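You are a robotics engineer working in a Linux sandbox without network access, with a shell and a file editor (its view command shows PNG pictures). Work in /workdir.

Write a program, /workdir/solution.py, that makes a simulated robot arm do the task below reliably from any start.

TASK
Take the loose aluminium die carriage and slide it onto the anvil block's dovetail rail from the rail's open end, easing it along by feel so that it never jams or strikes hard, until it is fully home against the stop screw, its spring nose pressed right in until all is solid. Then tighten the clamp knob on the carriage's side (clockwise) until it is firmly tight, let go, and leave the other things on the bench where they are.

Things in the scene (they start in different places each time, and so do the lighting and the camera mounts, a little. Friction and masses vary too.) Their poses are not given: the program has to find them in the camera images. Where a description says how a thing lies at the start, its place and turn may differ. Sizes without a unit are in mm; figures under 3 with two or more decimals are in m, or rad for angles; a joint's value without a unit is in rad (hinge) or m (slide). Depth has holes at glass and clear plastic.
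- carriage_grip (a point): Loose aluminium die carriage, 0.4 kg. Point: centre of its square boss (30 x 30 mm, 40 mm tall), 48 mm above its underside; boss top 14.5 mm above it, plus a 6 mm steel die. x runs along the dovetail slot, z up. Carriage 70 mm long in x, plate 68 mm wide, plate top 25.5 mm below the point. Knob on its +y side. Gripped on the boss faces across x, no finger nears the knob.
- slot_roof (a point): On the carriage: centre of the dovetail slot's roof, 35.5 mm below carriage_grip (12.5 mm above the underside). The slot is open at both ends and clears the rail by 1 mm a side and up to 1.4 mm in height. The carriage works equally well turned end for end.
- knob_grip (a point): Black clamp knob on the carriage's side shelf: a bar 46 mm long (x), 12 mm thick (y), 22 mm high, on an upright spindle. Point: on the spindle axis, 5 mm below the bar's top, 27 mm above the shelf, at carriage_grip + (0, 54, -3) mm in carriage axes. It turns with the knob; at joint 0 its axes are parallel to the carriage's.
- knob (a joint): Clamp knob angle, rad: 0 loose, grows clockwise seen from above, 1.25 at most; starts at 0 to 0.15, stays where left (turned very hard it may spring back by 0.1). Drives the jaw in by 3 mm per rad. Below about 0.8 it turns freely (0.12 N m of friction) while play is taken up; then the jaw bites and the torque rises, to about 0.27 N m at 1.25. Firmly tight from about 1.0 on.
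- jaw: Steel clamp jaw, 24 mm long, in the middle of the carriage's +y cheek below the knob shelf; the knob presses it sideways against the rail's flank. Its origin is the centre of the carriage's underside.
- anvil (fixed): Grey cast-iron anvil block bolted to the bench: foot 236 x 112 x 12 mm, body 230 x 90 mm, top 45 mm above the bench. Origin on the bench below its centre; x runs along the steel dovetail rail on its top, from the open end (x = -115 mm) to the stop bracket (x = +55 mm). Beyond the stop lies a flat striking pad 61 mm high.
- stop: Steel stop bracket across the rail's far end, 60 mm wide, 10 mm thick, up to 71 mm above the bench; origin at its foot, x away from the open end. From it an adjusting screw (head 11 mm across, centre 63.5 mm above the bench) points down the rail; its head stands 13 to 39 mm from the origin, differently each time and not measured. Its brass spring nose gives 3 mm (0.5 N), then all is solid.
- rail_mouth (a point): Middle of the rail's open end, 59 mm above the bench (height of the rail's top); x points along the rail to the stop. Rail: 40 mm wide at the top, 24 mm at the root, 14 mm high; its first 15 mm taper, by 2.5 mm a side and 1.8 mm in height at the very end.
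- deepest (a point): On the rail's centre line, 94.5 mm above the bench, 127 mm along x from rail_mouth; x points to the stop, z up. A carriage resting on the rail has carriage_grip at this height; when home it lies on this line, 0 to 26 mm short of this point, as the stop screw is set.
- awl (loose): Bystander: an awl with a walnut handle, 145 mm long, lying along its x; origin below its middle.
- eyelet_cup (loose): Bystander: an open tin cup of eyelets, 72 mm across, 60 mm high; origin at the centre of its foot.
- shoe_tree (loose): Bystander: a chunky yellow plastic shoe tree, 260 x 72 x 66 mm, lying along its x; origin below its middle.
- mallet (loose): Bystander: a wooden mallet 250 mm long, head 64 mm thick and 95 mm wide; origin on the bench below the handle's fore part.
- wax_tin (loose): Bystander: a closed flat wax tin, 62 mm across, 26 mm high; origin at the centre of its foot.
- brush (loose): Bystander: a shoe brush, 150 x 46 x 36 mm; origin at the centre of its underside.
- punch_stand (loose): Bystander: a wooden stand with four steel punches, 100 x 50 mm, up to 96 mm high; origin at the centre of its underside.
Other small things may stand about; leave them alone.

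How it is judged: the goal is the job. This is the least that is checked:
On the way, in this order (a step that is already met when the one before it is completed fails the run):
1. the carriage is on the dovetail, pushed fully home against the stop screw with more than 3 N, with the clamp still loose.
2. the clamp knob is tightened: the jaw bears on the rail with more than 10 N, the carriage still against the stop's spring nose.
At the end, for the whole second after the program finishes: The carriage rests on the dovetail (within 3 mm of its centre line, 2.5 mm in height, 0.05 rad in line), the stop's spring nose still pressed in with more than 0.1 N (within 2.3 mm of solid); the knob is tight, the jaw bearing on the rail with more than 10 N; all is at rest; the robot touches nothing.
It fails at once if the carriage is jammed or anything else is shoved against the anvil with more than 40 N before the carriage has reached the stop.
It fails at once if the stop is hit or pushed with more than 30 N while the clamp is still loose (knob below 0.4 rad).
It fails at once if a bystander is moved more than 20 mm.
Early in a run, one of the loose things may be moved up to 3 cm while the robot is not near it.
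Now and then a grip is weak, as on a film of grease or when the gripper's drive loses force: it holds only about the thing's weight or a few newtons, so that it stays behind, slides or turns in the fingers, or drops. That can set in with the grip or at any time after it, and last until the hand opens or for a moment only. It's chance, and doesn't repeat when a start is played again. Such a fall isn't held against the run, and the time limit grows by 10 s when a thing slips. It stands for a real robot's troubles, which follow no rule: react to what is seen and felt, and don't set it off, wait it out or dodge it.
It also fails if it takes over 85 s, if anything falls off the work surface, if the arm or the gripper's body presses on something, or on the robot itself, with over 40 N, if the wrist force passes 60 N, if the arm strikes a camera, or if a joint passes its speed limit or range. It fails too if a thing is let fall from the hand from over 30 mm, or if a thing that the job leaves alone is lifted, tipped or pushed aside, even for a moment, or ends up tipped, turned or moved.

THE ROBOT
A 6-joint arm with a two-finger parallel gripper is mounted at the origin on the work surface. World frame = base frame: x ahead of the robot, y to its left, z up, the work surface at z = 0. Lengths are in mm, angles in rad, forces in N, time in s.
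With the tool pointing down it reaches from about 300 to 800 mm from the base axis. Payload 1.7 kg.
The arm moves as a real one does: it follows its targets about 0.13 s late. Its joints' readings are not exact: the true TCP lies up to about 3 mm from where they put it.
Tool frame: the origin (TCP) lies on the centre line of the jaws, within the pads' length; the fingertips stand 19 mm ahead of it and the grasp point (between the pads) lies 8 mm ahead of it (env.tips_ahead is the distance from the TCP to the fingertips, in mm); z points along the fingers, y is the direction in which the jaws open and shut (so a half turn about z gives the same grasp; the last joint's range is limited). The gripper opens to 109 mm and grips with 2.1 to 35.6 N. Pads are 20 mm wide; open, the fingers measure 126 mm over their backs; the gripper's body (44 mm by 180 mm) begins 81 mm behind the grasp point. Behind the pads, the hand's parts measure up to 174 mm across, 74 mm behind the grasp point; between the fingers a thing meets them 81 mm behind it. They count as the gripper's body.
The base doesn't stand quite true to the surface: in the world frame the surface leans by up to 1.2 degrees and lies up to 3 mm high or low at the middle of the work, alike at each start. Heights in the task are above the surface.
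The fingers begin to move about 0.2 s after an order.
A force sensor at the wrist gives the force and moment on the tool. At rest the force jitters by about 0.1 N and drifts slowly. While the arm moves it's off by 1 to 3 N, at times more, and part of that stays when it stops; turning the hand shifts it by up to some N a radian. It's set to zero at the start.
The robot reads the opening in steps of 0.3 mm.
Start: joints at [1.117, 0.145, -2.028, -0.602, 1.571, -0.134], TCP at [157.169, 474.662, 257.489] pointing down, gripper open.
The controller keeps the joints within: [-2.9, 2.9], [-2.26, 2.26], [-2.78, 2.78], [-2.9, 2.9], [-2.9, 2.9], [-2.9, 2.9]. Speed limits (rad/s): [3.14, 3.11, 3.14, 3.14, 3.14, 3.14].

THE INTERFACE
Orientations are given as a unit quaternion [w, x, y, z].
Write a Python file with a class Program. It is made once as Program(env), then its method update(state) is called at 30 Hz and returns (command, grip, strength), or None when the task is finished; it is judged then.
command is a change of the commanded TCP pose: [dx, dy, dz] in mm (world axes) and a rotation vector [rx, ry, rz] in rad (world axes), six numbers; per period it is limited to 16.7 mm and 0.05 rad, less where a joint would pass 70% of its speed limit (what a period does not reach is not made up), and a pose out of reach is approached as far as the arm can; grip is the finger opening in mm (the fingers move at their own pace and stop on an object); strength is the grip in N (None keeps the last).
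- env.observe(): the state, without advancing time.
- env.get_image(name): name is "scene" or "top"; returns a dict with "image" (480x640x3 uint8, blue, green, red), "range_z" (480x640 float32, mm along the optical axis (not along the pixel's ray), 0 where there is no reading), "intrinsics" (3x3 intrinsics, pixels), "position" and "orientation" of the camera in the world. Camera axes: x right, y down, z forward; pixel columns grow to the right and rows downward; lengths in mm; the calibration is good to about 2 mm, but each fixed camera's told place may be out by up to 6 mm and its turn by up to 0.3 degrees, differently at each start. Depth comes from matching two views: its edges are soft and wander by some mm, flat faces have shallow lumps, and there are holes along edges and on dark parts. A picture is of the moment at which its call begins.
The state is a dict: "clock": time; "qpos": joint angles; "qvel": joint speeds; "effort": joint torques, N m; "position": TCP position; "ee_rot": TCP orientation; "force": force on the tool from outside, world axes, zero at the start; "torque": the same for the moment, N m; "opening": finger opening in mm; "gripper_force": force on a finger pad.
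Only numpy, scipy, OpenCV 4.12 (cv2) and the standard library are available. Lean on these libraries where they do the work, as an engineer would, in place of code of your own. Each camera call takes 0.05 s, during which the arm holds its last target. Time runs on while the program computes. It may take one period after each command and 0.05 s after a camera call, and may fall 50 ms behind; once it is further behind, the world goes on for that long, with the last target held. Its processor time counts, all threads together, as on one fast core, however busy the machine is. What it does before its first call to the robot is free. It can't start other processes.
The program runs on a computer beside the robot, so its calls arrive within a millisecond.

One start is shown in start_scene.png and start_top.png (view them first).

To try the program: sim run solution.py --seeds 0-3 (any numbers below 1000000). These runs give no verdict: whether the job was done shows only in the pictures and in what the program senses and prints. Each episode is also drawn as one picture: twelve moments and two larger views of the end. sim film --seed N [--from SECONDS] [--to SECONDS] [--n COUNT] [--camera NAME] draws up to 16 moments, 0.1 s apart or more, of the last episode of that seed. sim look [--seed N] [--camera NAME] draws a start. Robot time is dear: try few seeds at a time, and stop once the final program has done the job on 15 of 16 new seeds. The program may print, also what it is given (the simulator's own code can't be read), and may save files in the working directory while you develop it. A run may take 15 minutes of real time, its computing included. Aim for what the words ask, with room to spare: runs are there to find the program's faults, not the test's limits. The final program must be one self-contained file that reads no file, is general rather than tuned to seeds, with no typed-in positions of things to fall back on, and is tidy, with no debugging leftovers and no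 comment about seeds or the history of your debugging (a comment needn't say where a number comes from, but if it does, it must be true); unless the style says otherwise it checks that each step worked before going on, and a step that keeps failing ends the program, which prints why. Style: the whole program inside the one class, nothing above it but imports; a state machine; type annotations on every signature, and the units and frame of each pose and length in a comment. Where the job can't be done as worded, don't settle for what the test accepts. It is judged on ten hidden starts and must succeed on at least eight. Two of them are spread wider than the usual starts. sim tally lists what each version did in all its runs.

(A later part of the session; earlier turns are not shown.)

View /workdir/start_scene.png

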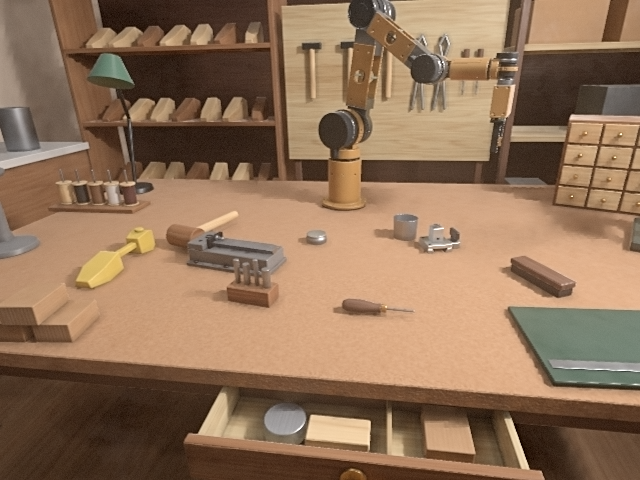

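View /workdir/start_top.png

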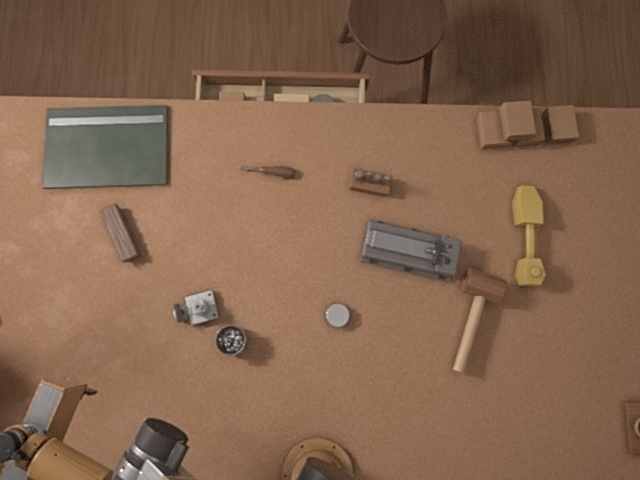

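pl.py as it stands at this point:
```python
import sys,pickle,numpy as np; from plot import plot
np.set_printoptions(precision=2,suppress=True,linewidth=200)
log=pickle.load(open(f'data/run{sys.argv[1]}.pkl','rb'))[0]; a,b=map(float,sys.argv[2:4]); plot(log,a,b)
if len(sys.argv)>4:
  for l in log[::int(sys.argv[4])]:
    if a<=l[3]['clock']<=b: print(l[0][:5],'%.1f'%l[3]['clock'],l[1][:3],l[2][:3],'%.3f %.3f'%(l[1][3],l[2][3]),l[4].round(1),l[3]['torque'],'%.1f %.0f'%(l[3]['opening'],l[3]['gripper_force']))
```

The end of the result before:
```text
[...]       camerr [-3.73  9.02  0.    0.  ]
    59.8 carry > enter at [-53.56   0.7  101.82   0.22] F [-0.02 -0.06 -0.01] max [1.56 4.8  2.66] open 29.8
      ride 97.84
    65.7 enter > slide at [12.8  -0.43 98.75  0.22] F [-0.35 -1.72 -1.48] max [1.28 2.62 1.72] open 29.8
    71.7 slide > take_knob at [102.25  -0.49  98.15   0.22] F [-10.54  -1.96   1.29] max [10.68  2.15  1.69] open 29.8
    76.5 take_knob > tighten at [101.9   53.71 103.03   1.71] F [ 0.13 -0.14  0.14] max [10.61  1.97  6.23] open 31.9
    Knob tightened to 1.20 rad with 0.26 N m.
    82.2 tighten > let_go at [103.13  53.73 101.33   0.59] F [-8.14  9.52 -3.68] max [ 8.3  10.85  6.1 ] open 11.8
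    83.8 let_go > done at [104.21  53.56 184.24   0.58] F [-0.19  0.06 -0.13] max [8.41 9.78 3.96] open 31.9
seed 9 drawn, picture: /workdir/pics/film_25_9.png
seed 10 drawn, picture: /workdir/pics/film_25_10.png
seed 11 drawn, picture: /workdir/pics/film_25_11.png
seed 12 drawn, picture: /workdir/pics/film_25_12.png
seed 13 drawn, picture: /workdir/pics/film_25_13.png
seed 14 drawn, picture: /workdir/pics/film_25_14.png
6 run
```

```bash
cd /workdir; python3 pl.py 14 14.6 18.5 2; echo;  python3 pl.py 14 41 45 4; echo; python3 pl.py 14 56.5 58.5 2; echo; python3 pl.py 13 12.7 14 2;  python3 pl.py 11 40 45 5; sim film --seed 14 --from 15 --to 31 --n 16
```

```text
pick 14.7 [-148.13    9.98   50.  ] [-148.63    9.89   50.48] 1.131 1.132 [ 0.3 -2.1  0.1] [-0.41 -0.03  0.02] 29.8 36
pick 14.7 [-148.13    9.98   50.  ] [-148.64    9.92   50.48] 1.131 1.132 [ 0.2 -1.6 -0.4] [-0.33 -0.02  0.03] 29.8 36
pick 14.8 [-148.13    9.98   50.  ] [-148.64    9.96   50.49] 1.131 1.132 [ 0.2 -1.7 -0.6] [-0.33 -0.    0.02] 29.8 36
pick 14.8 [-148.13    9.98   50.86] [-148.64    9.98   50.49] 1.131 1.132 [ 0.1 -1.6 -0.7] [-0.32  0.    0.02] 29.8 36
pick 14.9 [-148.13    9.98   53.12] [-148.64    9.99   50.48] 1.131 1.132 [-0.  -1.5 -1. ] [-0.31  0.01  0.02] 29.8 36
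pick 15.0 [-148.13    9.98   56.33] [-148.64    9.99   50.49] 1.131 1.132 [ 0.1 -1.4 -1.1] [-0.3   0.01  0.02] 29.8 36
pick 15.1 [-148.13    9.98   60.  ] [-148.63    9.92   50.71] 1.131 1.132 [ 0.4 -0.1 -5.6] [-0.03 -0.07  0.  ] 29.8 36
pick 15.1 [-148.13    9.98   63.67] [-148.65    9.48   52.33] 1.131 1.132 [ 0.4  0.2 -5.7] [-0.06 -0.05 -0.  ] 29.8 36
pick 15.2 [-148.13    9.98   66.87] [-148.65    9.72   56.39] 1.131 1.132 [-0.1 -0.3 -5.7] [-0.04 -0.04 -0.  ] 29.8 36
pick 15.2 [-148.13    9.98   69.14] [-148.64   10.41   61.66] 1.131 1.132 [-0.1 -0.  -4.9] [-0.03 -0.04 -0.01] 29.8 36
pick 15.3 [-148.13    9.98   70.  ] [-148.64   10.96   66.46] 1.131 1.132 [-0.3  0.4 -5.2] [-0.02 -0.05  0.  ] 29.8 36
pick 15.4 [-148.13    9.98   70.  ] [-148.63   11.28   69.9 ] 1.131 1.132 [ 0.1 -0.2 -4.7] [-0.03 -0.05  0.  ] 29.8 36
pick 15.4 [-148.13    9.98   70.  ] [-148.63   11.37   71.59] 1.131 1.132 [-0.1 -0.1 -4.7] [-0.03 -0.04 -0.  ] 29.8 36
pick 15.5 [-148.13    9.98   70.  ] [-148.63   11.18   71.74] 1.131 1.132 [ 0.1  0.  -4.9] [-0.03 -0.05 -0.  ] 29.8 36
pick 15.6 [-148.13    9.98   70.  ] [-148.64   10.98   71.53] 1.131 1.132 [-0.  -0.  -5.2] [-0.04 -0.05 -0.01] 29.8 36
pick 15.7 [-148.13    9.98   70.  ] [-148.63   10.94   71.49] 1.131 1.132 [-0.1 -0.1 -5.1] [-0.04 -0.05 -0.  ] 29.8 36
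pick 15.7 [-148.13    9.98   70.  ] [-148.63   10.91   71.46] 1.131 1.132 [ 0.  -0.2 -5.2] [-0.04 -0.04 -0.  ] 29.8 36
carry 15.8 [-148.13    9.98   70.33] [-148.64   10.9    71.45] 1.131 1.132 [-0.   0.1  0.1] [ 0.01 -0.    0.  ] 29.8 36
carry 15.8 [-147.73    7.89   70.98] [-148.64   10.88   71.43] 1.125 1.132 [-0.1  0.1  0. ] [ 0.01  0.   -0.  ] 29.8 36
carry 15.9 [-146.79    3.06   71.45] [-148.64   10.63   71.33] 1.112 1.132 [0.  0.7 0.1] [ 0.09 -0.01  0.  ] 29.8 36
carry 16.0 [-145.44   -3.85   72.11] [-148.7     8.     70.62] 1.092 1.127 [-0.2  0.9  0.2] [ 0.16 -0.   -0.  ] 29.8 36
carry 16.1 [-143.81  -12.12   74.93] [-148.76    2.54   69.76] 1.068 1.116 [-0.4 -0.2 -0.4] [0.03 0.08 0.  ] 29.8 36
carry 16.1 [-141.88  -21.58   79.42] [-148.01   -3.8    70.52] 1.041 1.100 [ 0.1  0.4 -0.5] [0.09 0.02 0.  ] 29.8 36
carry 16.2 [-139.56  -32.38   84.3 ] [-146.56  -11.71   72.48] 1.008 1.078 [-0.3  0.4 -0.8] [ 0.05  0.02 -0.01] 29.8 36
carry 16.2 [-136.84  -44.12   89.93] [-144.69  -20.71   76.2 ] 0.971 1.052 [-0.2 -0.2 -0.2] [ 0.06  0.01 -0.  ] 29.8 36
carry 16.3 [-133.57  -56.59   96.04] [-142.44  -30.75   81.2 ] 0.928 1.021 [-0.6  0.  -0.2] [0.06 0.02 0.01] 29.8 36
carry 16.4 [-129.51  -69.49  102.58] [-139.82  -41.9    86.87] 0.876 0.985 [-0.9  0.4 -0.3] [ 0.05  0.02 -0.  ] 29.8 36
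carry 16.4 [-123.74  -82.84  107.99] [-136.68  -53.96   92.98] 0.809 0.943 [0.3 0.5 0.1] [ 0.03  0.04 -0.  ] 29.8 36
carry 16.5 [-115.48  -92.82  112.68] [-132.75  -66.5    99.44] 0.721 0.892 [-0.8 -0.2 -0.1] [0.01 0.07 0.01] 29.8 36
carry 16.6 [-106.12  -93.72  118.56] [-127.39  -79.07  105.56] 0.631 0.827 [-1.6 -0.7  0.2] [-0.07  0.09  0.  ] 29.8 36
carry 16.6 [-96.35 -86.   126.38] [-120.2   -89.17  110.91] 0.547 0.749 [-1.4 -1.7 -1.2] [-0.37  0.08  0.01] 29.8 36
carry 16.7 [-87.64 -73.78 128.22] [-111.42  -91.24  118.23] 0.476 0.664 [-0.2  0.6  0.7] [0.01 0.03 0.  ] 29.8 36
carry 16.8 [-80.49 -61.02 129.15] [-102.21  -87.96  124.03] 0.421 0.582 [-0.5 -1.4  1.6] [-0.11  0.09 -0.  ] 29.8 36
carry 16.9 [-74.36 -48.66 129.66] [-93.21 -78.36 129.07] 0.376 0.510 [ 1.1 -7.5 -0.8] [-1.98 -0.27 -0.01] 29.8 36
carry 16.9 [-69.02 -37.12 129.74] [-85.56 -66.08 132.61] 0.337 0.450 [ 0.2 -0.6  1.2] [-0.08  0.12 -0.01] 29.8 36
carry 17.0 [-64.41 -26.7  129.74] [-78.86 -53.41 134.07] 0.303 0.400 [0.4 0.1 0.8] [ 0.05 -0.05 -0.  ] 29.8 36
carry 17.1 [-60.51 -17.67 129.82] [-73.26 -42.05 133.71] 0.275 0.357 [ 0.2 -0.4  0.2] [ 0.05  0.02 -0.  ] 29.8 36
carry 17.1 [-57.35 -10.26 129.94] [-68.47 -31.71 133.05] 0.253 0.322 [ 0.1 -0.2  0.1] [0.05 0.01 0.  ] 29.8 36
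carry 17.2 [-54.99  -4.7  129.94] [-64.38 -22.46 132.71] 0.236 0.292 [-0.   0.5 -0. ] [ 0.06  0.02 -0.  ] 29.8 36
carry 17.2 [-53.51  -1.21 129.94] [-60.99 -14.55 132.68] 0.226 0.268 [-0.2  0.2  0. ] [ 0.08  0.01 -0.  ] 29.8 36
carry 17.3 [-53.     0.   129.94] [-58.39  -8.4  132.67] 0.222 0.249 [-0.2  0.1 -0.4] [0.09 0.01 0.  ] 29.8 36
carry 17.4 [-53.     0.   129.55] [-56.56  -4.18 132.58] 0.222 0.236 [-0.2  0.6  0. ] [ 0.08  0.01 -0.  ] 29.8 36
carry 17.4 [-53.     0.   128.44] [-55.37  -1.83 132.28] 0.222 0.229 [0.  0.5 0.3] [0.07 0.03 0.  ] 29.8 36
carry 17.5 [-53.     0.   126.73] [-54.72  -0.89 131.65] 0.222 0.226 [-0.   0.2  0.2] [ 0.04  0.04 -0.  ] 29.8 36
carry 17.6 [-53.     0.   124.54] [-54.37  -0.75 130.36] 0.222 0.224 [ 0.2 -0.1  0.2] [0.04 0.04 0.  ] 29.8 36
carry 17.6 [-53.     0.   121.98] [-54.22  -1.2  128.02] 0.222 0.224 [0.  0.3 0.1] [ 0.04  0.04 -0.01] 29.8 36
carry 17.7 [-53.     0.   119.16] [-54.11  -1.61 125.12] 0.222 0.223 [-0.4 -0.4 -0.4] [-0.05  0.06  0.01] 29.8 36
carry 17.8 [-53.    0.  116.2] [-53.82  -0.75 123.1 ] 0.222 0.223 [-0.4  0.1 -0. ] [0.03 0.04 0.  ] 29.8 36
carry 17.9 [-53.    0.  113.2] [-53.57   0.05 120.84] 0.222 0.223 [-0.1 -0.1  0.1] [ 0.02  0.04 -0.  ] 29.8 36
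carry 17.9 [-53.    0.  110.3] [-53.37   0.73 118.38] 0.222 0.222 [-0.2 -0.4  0.2] [0.02 0.05 0.  ] 29.8 36
carry 18.0 [-53.     0.   107.59] [-53.21   1.39 115.89] 0.222 0.222 [-0.2  0.2  0.2] [0.01 0.04 0.  ] 29.8 36
carry 18.1 [-53.    0.  105.2] [-53.11   1.78 113.28] 0.222 0.222 [0.2 0.6 0.2] [ 0.06  0.03 -0.  ] 29.8 36
carry 18.1 [-53.     0.   103.23] [-53.16   1.41 110.16] 0.222 0.222 [ 0.   0.6 -0. ] [ 0.02  0.05 -0.  ] 29.8 36
carry 18.2 [-53.     0.   101.81] [-53.24   0.89 107.19] 0.222 0.222 [-0.   0.  -0.1] [0.01 0.05 0.  ] 29.8 36
carry 18.2 [-53.     0.   101.05] [-53.29   0.58 104.81] 0.222 0.222 [-0.3 -0.  -0.3] [ 0.01  0.05 -0.  ] 29.8 36
carry 18.3 [-53.     0.   100.95] [-53.3    0.43 103.12] 0.222 0.222 [-0.  -0.1 -0.3] [ 0.01  0.05 -0.  ] 29.8 36
carry 18.4 [-53.     0.   100.95] [-53.32   0.35 102.13] 0.222 0.222 [ 0.1  0.1 -0.5] [0.01 0.05 0.  ] 29.8 36
carry 18.4 [-53.     0.   100.95] [-53.32   0.33 101.83] 0.222 0.222 [-0.   0.2 -0.2] [ 0.01  0.04 -0.01] 29.8 36

pick 41.0 [-132.58   -5.16   50.  ] [-133.05   -5.57   50.4 ] 0.224 0.224 [-0.1  0.  -0. ] [-0.    0.01  0.01] 56.0 0
pick 41.1 [-132.58   -5.16   50.  ] [-133.06   -5.57   50.4 ] 0.224 0.224 [-0.2  0.1  0. ] [-0.  0. -0.] 56.0 0
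pick 41.3 [-132.58   -5.16   50.  ] [-133.04   -5.4    50.53] 0.224 0.224 [-0.1  0.1 -0.2] [0.01 0.   0.  ] 41.6 0
pick 41.4 [-132.58   -5.16   50.  ] [-133.11   -5.12   50.72] 0.224 0.224 [-0.5 -0.6 -0.6] [-0.12  0.17 -0.  ] 29.8 36
pick 41.5 [-132.58   -5.16   50.  ] [-133.1    -5.12   50.73] 0.224 0.224 [-0.4 -0.  -1.5] [0.02 0.12 0.  ] 29.8 36
pick 41.7 [-132.58   -5.16   50.22] [-133.11   -5.11   50.73] 0.224 0.224 [-0.4  0.  -1.3] [0.02 0.12 0.01] 29.8 36
pick 41.8 [-132.58   -5.16   54.64] [-133.1    -5.12   50.73] 0.224 0.224 [-0.3 -0.  -1.3] [0.01 0.12 0.01] 29.8 36
pick 41.9 [-132.58   -5.16   61.87] [-133.11   -5.29   51.59] 0.224 0.224 [-0.3  0.5 -4. ] [ 0.09  0.08 -0.  ] 29.8 36
pick 42.1 [-132.58   -5.16   68.15] [-133.1    -5.04   59.19] 0.224 0.224 [-0.4 -0.7 -3.7] [-0.04  0.06  0.02] 29.8 36
pick 42.2 [-132.58   -5.16   70.  ] [-133.08   -4.05   68.31] 0.224 0.224 [-0.3 -0.2 -3.5] [-0.02  0.12  0.01] 29.8 36
pick 42.3 [-132.58   -5.16   70.  ] [-133.07   -3.88   71.71] 0.224 0.224 [-0.5  0.3 -3.4] [0.03 0.1  0.02] 29.8 36
pick 42.5 [-132.58   -5.16   70.  ] [-133.08   -4.05   71.63] 0.224 0.224 [-0.5 -0.8 -0.8] [-0.14  0.1   0.01] 29.8 36
pick 42.6 [-132.58   -5.16   70.  ] [-133.08   -4.14   71.54] 0.224 0.224 [-0.5 -1.2 -0.1] [-0.22  0.09  0.01] 29.8 36
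set_d 42.7 [-132.58   -5.16   70.  ] [-133.09   -4.21   71.47] 0.224 0.224 [ 0.1 -0.2  0.3] [-0.04  0.   -0.  ] 29.8 36
set_d 42.9 [-132.58   -5.16   70.  ] [-133.08   -4.25   71.44] 0.224 0.224 [ 0.1 -0.2  0.4] [-0.04 -0.   -0.  ] 29.8 36
set_d 43.0 [-132.58   -5.16   70.  ] [-133.09   -4.27   71.42] 0.224 0.224 [ 0.1 -0.3  0.5] [-0.06 -0.01 -0.  ] 29.8 36
set_d 43.1 [-132.58   -5.16   70.  ] [-133.09   -4.27   71.41] 0.224 0.224 [-0.  -0.3  0.6] [-0.06 -0.    0.  ] 29.8 36
set_d 43.3 [-132.58   -5.16   70.  ] [-133.08   -4.28   71.4 ] 0.224 0.224 [ 0.1 -0.4  0.6] [-0.06 -0.01 -0.  ] 29.8 36
set_d 43.4 [-132.58   -5.16   69.92] [-133.09   -4.59   71.16] 0.224 0.224 [ 0.2  0.2 -0.4] [ 0.02 -0.03  0.01] 29.8 36
set_d 43.5 [-132.58   -5.16   68.23] [-133.1    -4.77   71.02] 0.224 0.224 [0.4 0.2 0.1] [ 0.03 -0.05  0.01] 29.8 36
set_d 43.7 [-132.58   -5.16   64.89] [-133.1    -4.76   71.02] 0.224 0.224 [ 0.3 -0.3  1.4] [-0.09 -0.04  0.  ] 29.8 36
set_d 43.8 [-133.1    -4.76   70.8 ] [-133.1    -4.48   70.4 ] 0.224 0.224 [-0.  -1.7  8.7] [-0.34  0.03  0.  ] 29.8 6
set_d 43.9 [-133.1    -4.76   70.8 ] [-133.09   -4.61   70.43] 0.224 0.224 [0.2 3.8 1.9] [ 0.76 -0.04  0.  ] 29.8 6
set_d 44.1 [-133.09   -4.76   70.67] [-133.11   -5.01   70.44] 0.224 0.224 [0.5 3.4 1. ] [ 0.75 -0.09  0.01] 29.8 6
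set_d 44.2 [-133.08   -4.77   70.12] [-133.11   -5.19   70.44] 0.224 0.224 [0.4 3.2 0.5] [ 0.7  -0.09 -0.  ] 29.8 6
set_d 44.3 [-133.06   -4.79   69.19] [-133.11   -5.19   70.44] 0.224 0.224 [0.4 3.2 0.5] [ 0.7  -0.09  0.  ] 29.8 6
set_d 44.5 [-133.03   -4.81   67.94] [-133.11   -5.19   70.44] 0.224 0.224 [0.4 3.1 0.5] [ 0.7  -0.09 -0.  ] 29.8 6
set_d 44.6 [-132.99   -4.84   66.42] [-133.11   -5.16   70.42] 0.224 0.224 [0.3 0.4 5.6] [ 0.11 -0.07  0.03] 29.8 6
withd 44.7 [-133.11   -5.01   70.43] [-133.1    -4.75   70.39] 0.224 0.224 [ 0.2 -5.1 12.4] [-1.01 -0.03  0.  ] 29.8 36
withd 44.9 [-133.11   -5.01   70.43] [-133.08   -4.91   70.2 ] 0.224 0.224 [ 0.5  0.8 -0.7] [ 0.2 -0.1 -0. ] 31.6 0

pick 56.5 [-131.08   -4.99   70.  ] [-131.57   -4.13   71.36] 0.227 0.227 [ 0.   0.1 -5.1] [-0.08  0.    0.  ] 29.8 36
carry 56.6 [-131.08   -4.99   70.31] [-131.58   -4.15   71.34] 0.227 0.227 [-0.   0.1  0.1] [-0.  0. -0.] 29.8 36
carry 56.7 [-131.08   -4.99   72.73] [-131.57   -4.16   71.33] 0.227 0.227 [0.1 0.1 0.1] [ 0.01 -0.01 -0.  ] 29.8 36
carry 56.7 [-131.08   -4.99   77.37] [-131.59   -4.46   71.16] 0.227 0.227 [ 0.2 -0.3 -0.3] [ 0. -0. -0.] 29.8 36
carry 56.8 [-131.08   -4.99   84.03] [-131.61   -4.94   72.14] 0.227 0.227 [-0.  -0.3 -0.8] [-0.01 -0.    0.  ] 29.8 36
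carry 56.9 [-131.08   -4.99   92.51] [-131.63   -5.18   75.69] 0.227 0.227 [-0.2 -0.3 -0.8] [ 0.01 -0.01  0.  ] 29.8 36
carry 56.9 [-130.75   -6.02  102.08] [-131.65   -5.32   81.81] 0.227 0.227 [ 0.2  0.1 -0.3] [ 0.02 -0.    0.  ] 29.8 36
carry 57.0 [-128.02  -14.59  109.28] [-131.68   -5.6    89.96] 0.227 0.227 [ 0.5  0.  -0.8] [-0.02 -0.   -0.  ] 29.8 36
carry 57.1 [-124.99  -24.05  117.23] [-131.7    -6.17  100.15] 0.227 0.228 [-0.   2.1 -0.2] [0.2  0.06 0.  ] 29.8 36
carry 57.1 [-120.83  -36.75  119.03] [-130.77  -11.03  109.41] 0.226 0.230 [-0.   1.7  0.8] [0.16 0.05 0.  ] 29.8 36
carry 57.2 [-116.13  -50.51  119.03] [-128.3   -20.08  116.58] 0.226 0.231 [0.3 1.4 2.2] [0.21 0.05 0.  ] 29.8 36
carry 57.3 [-110.92  -64.74  119.03] [-124.66  -32.54  119.85] 0.226 0.231 [0.3 0.5 0.1] [ 0.02  0.03 -0.01] 29.8 36
carry 57.3 [-104.94  -79.1   119.03] [-120.11  -45.74  121.05] 0.226 0.230 [-0.3  0.5  0.3] [ 0.06  0.02 -0.01] 29.8 36
carry 57.4 [-98.64 -91.25 116.09] [-114.96  -59.94  120.75] 0.225 0.230 [-0.4  0.2  0.3] [ 0.    0.03 -0.01] 29.8 36
carry 57.5 [ -89.45 -101.4   123.57] [-109.22  -73.76  119.91] 0.225 0.230 [-1.2 -0.4  1.3] [0.01 0.01 0.  ] 29.8 36
carry 57.5 [-77.49 -95.88 127.45] [-102.78  -87.32  118.67] 0.224 0.230 [-0.7 -0.3 -0.9] [-0.07  0.07 -0.  ] 29.8 36
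carry 57.6 [-71.38 -82.53 129.53] [-94.31 -97.36 120.87] 0.224 0.230 [-0.9 -4.8 -2.7] [-0.66  0.11 -0.  ] 29.8 36
carry 57.7 [-67.26 -69.06 131.91] [-84.02 -94.75 127.99] 0.223 0.227 [ 1.2 -2.4  0.6] [-0.25 -0.07 -0.  ] 29.8 36
carry 57.7 [-63.96 -55.75 132.32] [-75.64 -85.4  133.03] 0.223 0.224 [ 1.5 -1.5  0.3] [-0.12 -0.1  -0.01] 29.8 36
carry 57.8 [-61.25 -43.34 132.79] [-69.89 -72.29 137.04] 0.223 0.223 [ 0.9 -0.5  1.1] [ 0.   -0.08 -0.  ] 29.8 36
carry 57.9 [-58.98 -32.06 132.79] [-65.99 -59.08 138.63] 0.223 0.223 [ 0.8 -0.4  0.9] [ 0.04 -0.03  0.01] 29.8 36
carry 57.9 [-57.08 -22.14 132.79] [-63.13 -46.9  138.64] 0.222 0.224 [ 0.6 -0.2  0.5] [ 0.02 -0.02 -0.01] 29.8 36
carry 58.0 [-55.53 -13.8  132.79] [-60.83 -35.65 138.25] 0.222 0.224 [ 0.6  0.5 -0.1] [ 0.04 -0.01 -0.01] 29.8 36
carry 58.1 [-54.32  -7.25 132.79] [-58.88 -25.51 137.93] 0.222 0.224 [0.3 0.3 0.1] [ 0.05 -0.01  0.  ] 29.8 36
carry 58.1 [-53.49  -2.68 132.79] [-57.26 -16.76 137.78] 0.222 0.224 [-0.4  0.3  0.2] [ 0.06 -0.02  0.  ] 29.8 36
carry 58.2 [-53.06  -0.31 132.79] [-55.96  -9.67 137.71] 0.222 0.224 [0.2 0.6 0.2] [ 0.06 -0.01 -0.01] 29.8 36
carry 58.3 [-53.     0.   132.69] [-55.03  -4.49 137.63] 0.222 0.224 [0.2 0.5 0.1] [ 0.06 -0.02 -0.  ] 29.8 36
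carry 58.3 [-53.   0. 132.] [-54.46  -1.37 137.22] 0.222 0.223 [-0.5  0.6  0.5] [ 0.08 -0.   -0.  ] 29.8 36
carry 58.4 [-53.     0.   130.69] [-54.06  -0.23 136.26] 0.222 0.223 [-0.1  0.1  0.2] [ 0.03 -0.01 -0.  ] 29.8 36
carry 58.5 [-53.     0.   128.87] [-53.85  -0.11 134.9 ] 0.222 0.223 [-0.1  0.1  0.1] [ 0.02 -0.01 -0.  ] 29.8 36

pick 12.7 [-174.96 -324.73   50.  ] [-175.25 -324.61   50.87] 1.086 1.086 [-0.  0. -0.] [-0.01  0.    0.  ] 56.0 0
pick 12.8 [-174.96 -324.73   50.  ] [-175.28 -324.58   50.89] 1.086 1.086 [ 0. -0. -0.] [-0.01  0.    0.  ] 56.0 0
pick 12.9 [-174.96 -324.73   50.  ] [-175.3  -324.55   50.91] 1.086 1.086 [ 0.1 -0.   0. ] [-0.01 -0.01  0.  ] 56.0 0
pick 12.9 [-174.96 -324.73   50.  ] [-175.31 -324.53   50.91] 1.086 1.086 [ 0. -0.  0.] [-0.  0. -0.] 50.8 0
pick 13.0 [-174.96 -324.73   50.  ] [-175.32 -324.52   50.93] 1.086 1.086 [ 0.  -0.   0.1] [-0.  0.  0.] 41.6 0
pick 13.1 [-174.96 -324.73   50.  ] [-175.47 -324.7    50.9 ] 1.086 1.086 [-1.9 -3.4  0.8] [-0.55  0.42 -0.01] 31.3 1
pick 13.1 [-174.96 -324.73   50.  ] [-175.49 -324.6    50.92] 1.086 1.086 [ 0.7  0.1 -0.8] [-0.06 -0.1   0.01] 29.8 36
pick 13.2 [-174.96 -324.73   50.  ] [-175.49 -324.61   50.92] 1.086 1.086 [ 0.6  0.  -0.8] [-0.06 -0.09  0.01] 29.8 36
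pick 13.3 [-174.96 -324.73   50.  ] [-175.49 -324.61   50.92] 1.086 1.086 [ 0.7  0.1 -0.9] [-0.06 -0.09  0.01] 29.8 36
pick 13.3 [-174.96 -324.73   50.  ] [-175.53 -324.63   50.92] 1.086 1.086 [ 0.  -0.6 -0.3] [-0.23  0.05  0.01] 29.8 12
withd 13.4 [-174.96 -324.73   50.  ] [-175.52 -324.63   50.86] 1.086 1.086 [0.1 0.1 1.1] [-0.1   0.06  0.01] 29.8 11
withd 13.5 [-174.96 -324.73   50.  ] [-175.5  -324.64   50.8 ] 1.086 1.086 [0.1 0.3 1.2] [-0.05  0.06  0.  ] 29.8 11
withd 13.5 [-174.96 -324.73   50.  ] [-175.5  -324.64   50.8 ] 1.086 1.086 [0.1 0.3 1.2] [-0.04  0.06  0.01] 29.8 11
withd 13.6 [-174.96 -324.73   50.  ] [-175.49 -324.64   50.79] 1.086 1.086 [0.  0.4 1.1] [-0.05  0.05  0.01] 29.8 11
withd 13.7 [-174.96 -324.73   50.  ] [-175.47 -324.66   50.77] 1.086 1.086 [ 0.1 -0.   0.1] [-0.01  0.    0.  ] 35.3 0
withd 13.7 [-174.96 -324.73   50.  ] [-175.46 -324.66   50.77] 1.086 1.086 [0.1 0.  0.1] [-0.    0.   -0.01] 44.5 0
withd 13.8 [-174.96 -324.73   50.  ] [-175.47 -324.66   50.77] 1.086 1.086 [-0.   0.   0.1] [-0.01  0.    0.01] 52.8 0
withd 13.9 [-174.96 -324.73   51.85] [-175.47 -324.66   50.78] 1.086 1.086 [ 0.1 -0.   0.1] [-0. -0.  0.] 55.1 0
withd 13.9 [-174.96 -324.73   57.01] [-175.47 -324.66   50.77] 1.086 1.086 [ 0.1 -0.   0.2] [-0. -0. -0.] 55.7 0
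tight 40.1 [106.62 -52.44 100.54] [105.97 -52.53 101.19] 1.213 1.213 [-0.   0.1 -0.2] [-0.   -0.01 -0.01] 26.7 0
tight 40.3 [106.62 -52.64 100.74] [105.83 -53.58 100.67] 1.213 1.213 [  0.7 -11.5  10.9] [-2.27 -0.12  0.1 ] 12.6 6
tight 40.4 [106.63 -52.97 101.07] [105.82 -53.62 100.65] 1.213 1.213 [  1.2 -10.1  11. ] [-2.03 -0.18  0.1 ] 12.6 6
tight 40.6 [106.65 -53.31 101.41] [105.8  -53.74 100.6 ] 1.213 1.213 [ 1.4 -7.7 10. ] [-1.54 -0.25  0.1 ] 12.6 6
tight 40.8 [106.65 -53.61 101.74] [105.85 -53.86 100.54] 1.213 1.213 [ 0.2 -5.4  8.8] [-1.07 -0.02  0.1 ] 12.6 6
tight 40.9 [106.65 -53.77 102.03] [105.83 -53.93 100.71] 1.213 1.213 [-0.2 -1.7  3.8] [-0.35  0.    0.08] 11.8 35
tight 41.1 [106.65 -53.77 101.96] [105.68 -54.04 101.22] 1.213 1.213 [-0.6  0.5 -3.9] [-0.04  0.14  0.02] 11.8 35
tight 41.3 [106.63 -53.77 101.72] [105.79 -54.05 101.93] 1.213 1.213 [-1.8  0.3 -5.5] [-0.19  0.42  0.1 ] 11.8 35
tight 41.4 [107.15 -53.77 101.67] [105.89 -54.1  102.03] 1.213 1.213 [-2.4  0.2 -5.7] [-0.24  0.54  0.11] 11.8 35
tight 41.6 [107.82 -53.77 101.67] [106.38 -54.25 102.03] 1.213 1.213 [-3.1 -0.8 -5.3] [-0.43  0.7   0.12] 11.8 35
tight 41.8 [108.49 -53.77 101.67] [106.99 -54.44 101.96] 1.213 1.213 [-3.9 -1.8 -5.4] [-0.63  0.87  0.12] 11.8 35
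tight 41.9 [108.44 -53.8  101.39] [107.26 -54.5  101.92] 1.146 1.202 [-6.1 -1.5 -5.9] [-0.56  1.32  0.12] 11.8 35
tight 42.1 [108.32 -53.85 101.09] [107.26 -54.49 101.92] 1.080 1.145 [-6.4 -1.7 -6.1] [-0.58  1.34  0.12] 11.8 35
tight 42.3 [108.19 -53.89 100.81] [107.25 -54.5  101.92] 1.013 1.079 [-6.5 -1.6 -5.9] [-0.59  1.37  0.12] 11.8 35
tight 42.4 [108.08 -53.93 100.54] [107.25 -54.49 101.92] 0.946 1.012 [-6.5 -1.7 -5.6] [-0.59  1.38  0.13] 11.8 35
tight 42.6 [107.98 -53.99 100.25] [107.25 -54.51 101.91] 0.880 0.945 [-6.  -2.3 -5.8] [-0.66  1.38  0.14] 11.8 35
tight 42.8 [107.86 -54.09  99.96] [107.24 -54.56 101.88] 0.813 0.878 [-6.3 -2.2 -6.1] [-0.6   1.38  0.14] 11.8 35
tight 42.9 [107.72 -54.16  99.69] [107.18 -54.74 101.59] 0.746 0.811 [-6.4 -3.  -5. ] [-0.65  1.4   0.14] 11.8 35
tight 43.1 [107.6  -54.32  99.48] [107.14 -54.89 101.31] 0.680 0.744 [-6.6 -3.5 -4.7] [-0.75  1.42  0.15] 11.8 35
tight 43.3 [107.44 -54.47  99.28] [107.08 -55.04 101.12] 0.613 0.678 [-7.1 -3.9 -3.8] [-0.75  1.54  0.16] 11.8 35
tight 43.4 [107.24 -54.65  99.11] [106.99 -55.19 100.96] 0.546 0.611 [-7.4 -4.2 -3.9] [-0.77  1.64  0.17] 11.8 35
tight 43.6 [106.99 -54.84  99.  ] [106.89 -55.29 100.9 ] 0.480 0.544 [-7.9 -5.  -2.2] [-0.91  1.75  0.17] 11.8 35
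tight 43.8 [106.68 -55.06  98.94] [106.76 -55.4  100.89] 0.413 0.476 [-8.7 -4.6 -1.9] [-0.85  1.9   0.18] 11.8 35
tight 43.9 [106.31 -55.27  98.88] [106.61 -55.53 100.9 ] 0.346 0.409 [-9.6 -4.  -2.3] [-0.73  2.04  0.19] 11.8 35
tight 44.1 [105.86 -55.42  98.8 ] [106.47 -55.64 100.89] 0.280 0.342 [-10.6  -3.6  -2.2] [-0.63  2.18  0.19] 11.8 35
tight 44.3 [105.49 -55.6   98.76] [106.17 -55.76 100.89] 0.213 0.275 [-8.4 -4.2 -1.4] [-0.75  1.76  0.2 ] 11.8 35
tight 44.4 [105.3  -55.76  98.68] [106.04 -55.81 100.91] 0.146 0.208 [-6.6 -3.3 -3.3] [-0.54  1.4   0.22] 12.1 35
tight 44.6 [105.21 -55.88  98.55] [106.01 -55.82 100.9 ] 0.080 0.141 [-5.7 -3.3 -2.6] [-0.51  1.23  0.24] 12.1 35
tight 44.8 [105.21 -55.88  98.55] [105.99 -55.83 100.89] 0.080 0.089 [-5.8 -2.9 -2.7] [-0.5   1.24  0.25] 12.1 35
let_g 44.9 [105.21 -55.88  98.55] [105.99 -55.83 100.9 ] 0.080 0.080 [-5.5 -3.  -2.9] [-0.5   1.21  0.26] 12.1 35
picture: /workdir/pics/part_1_14.png
```

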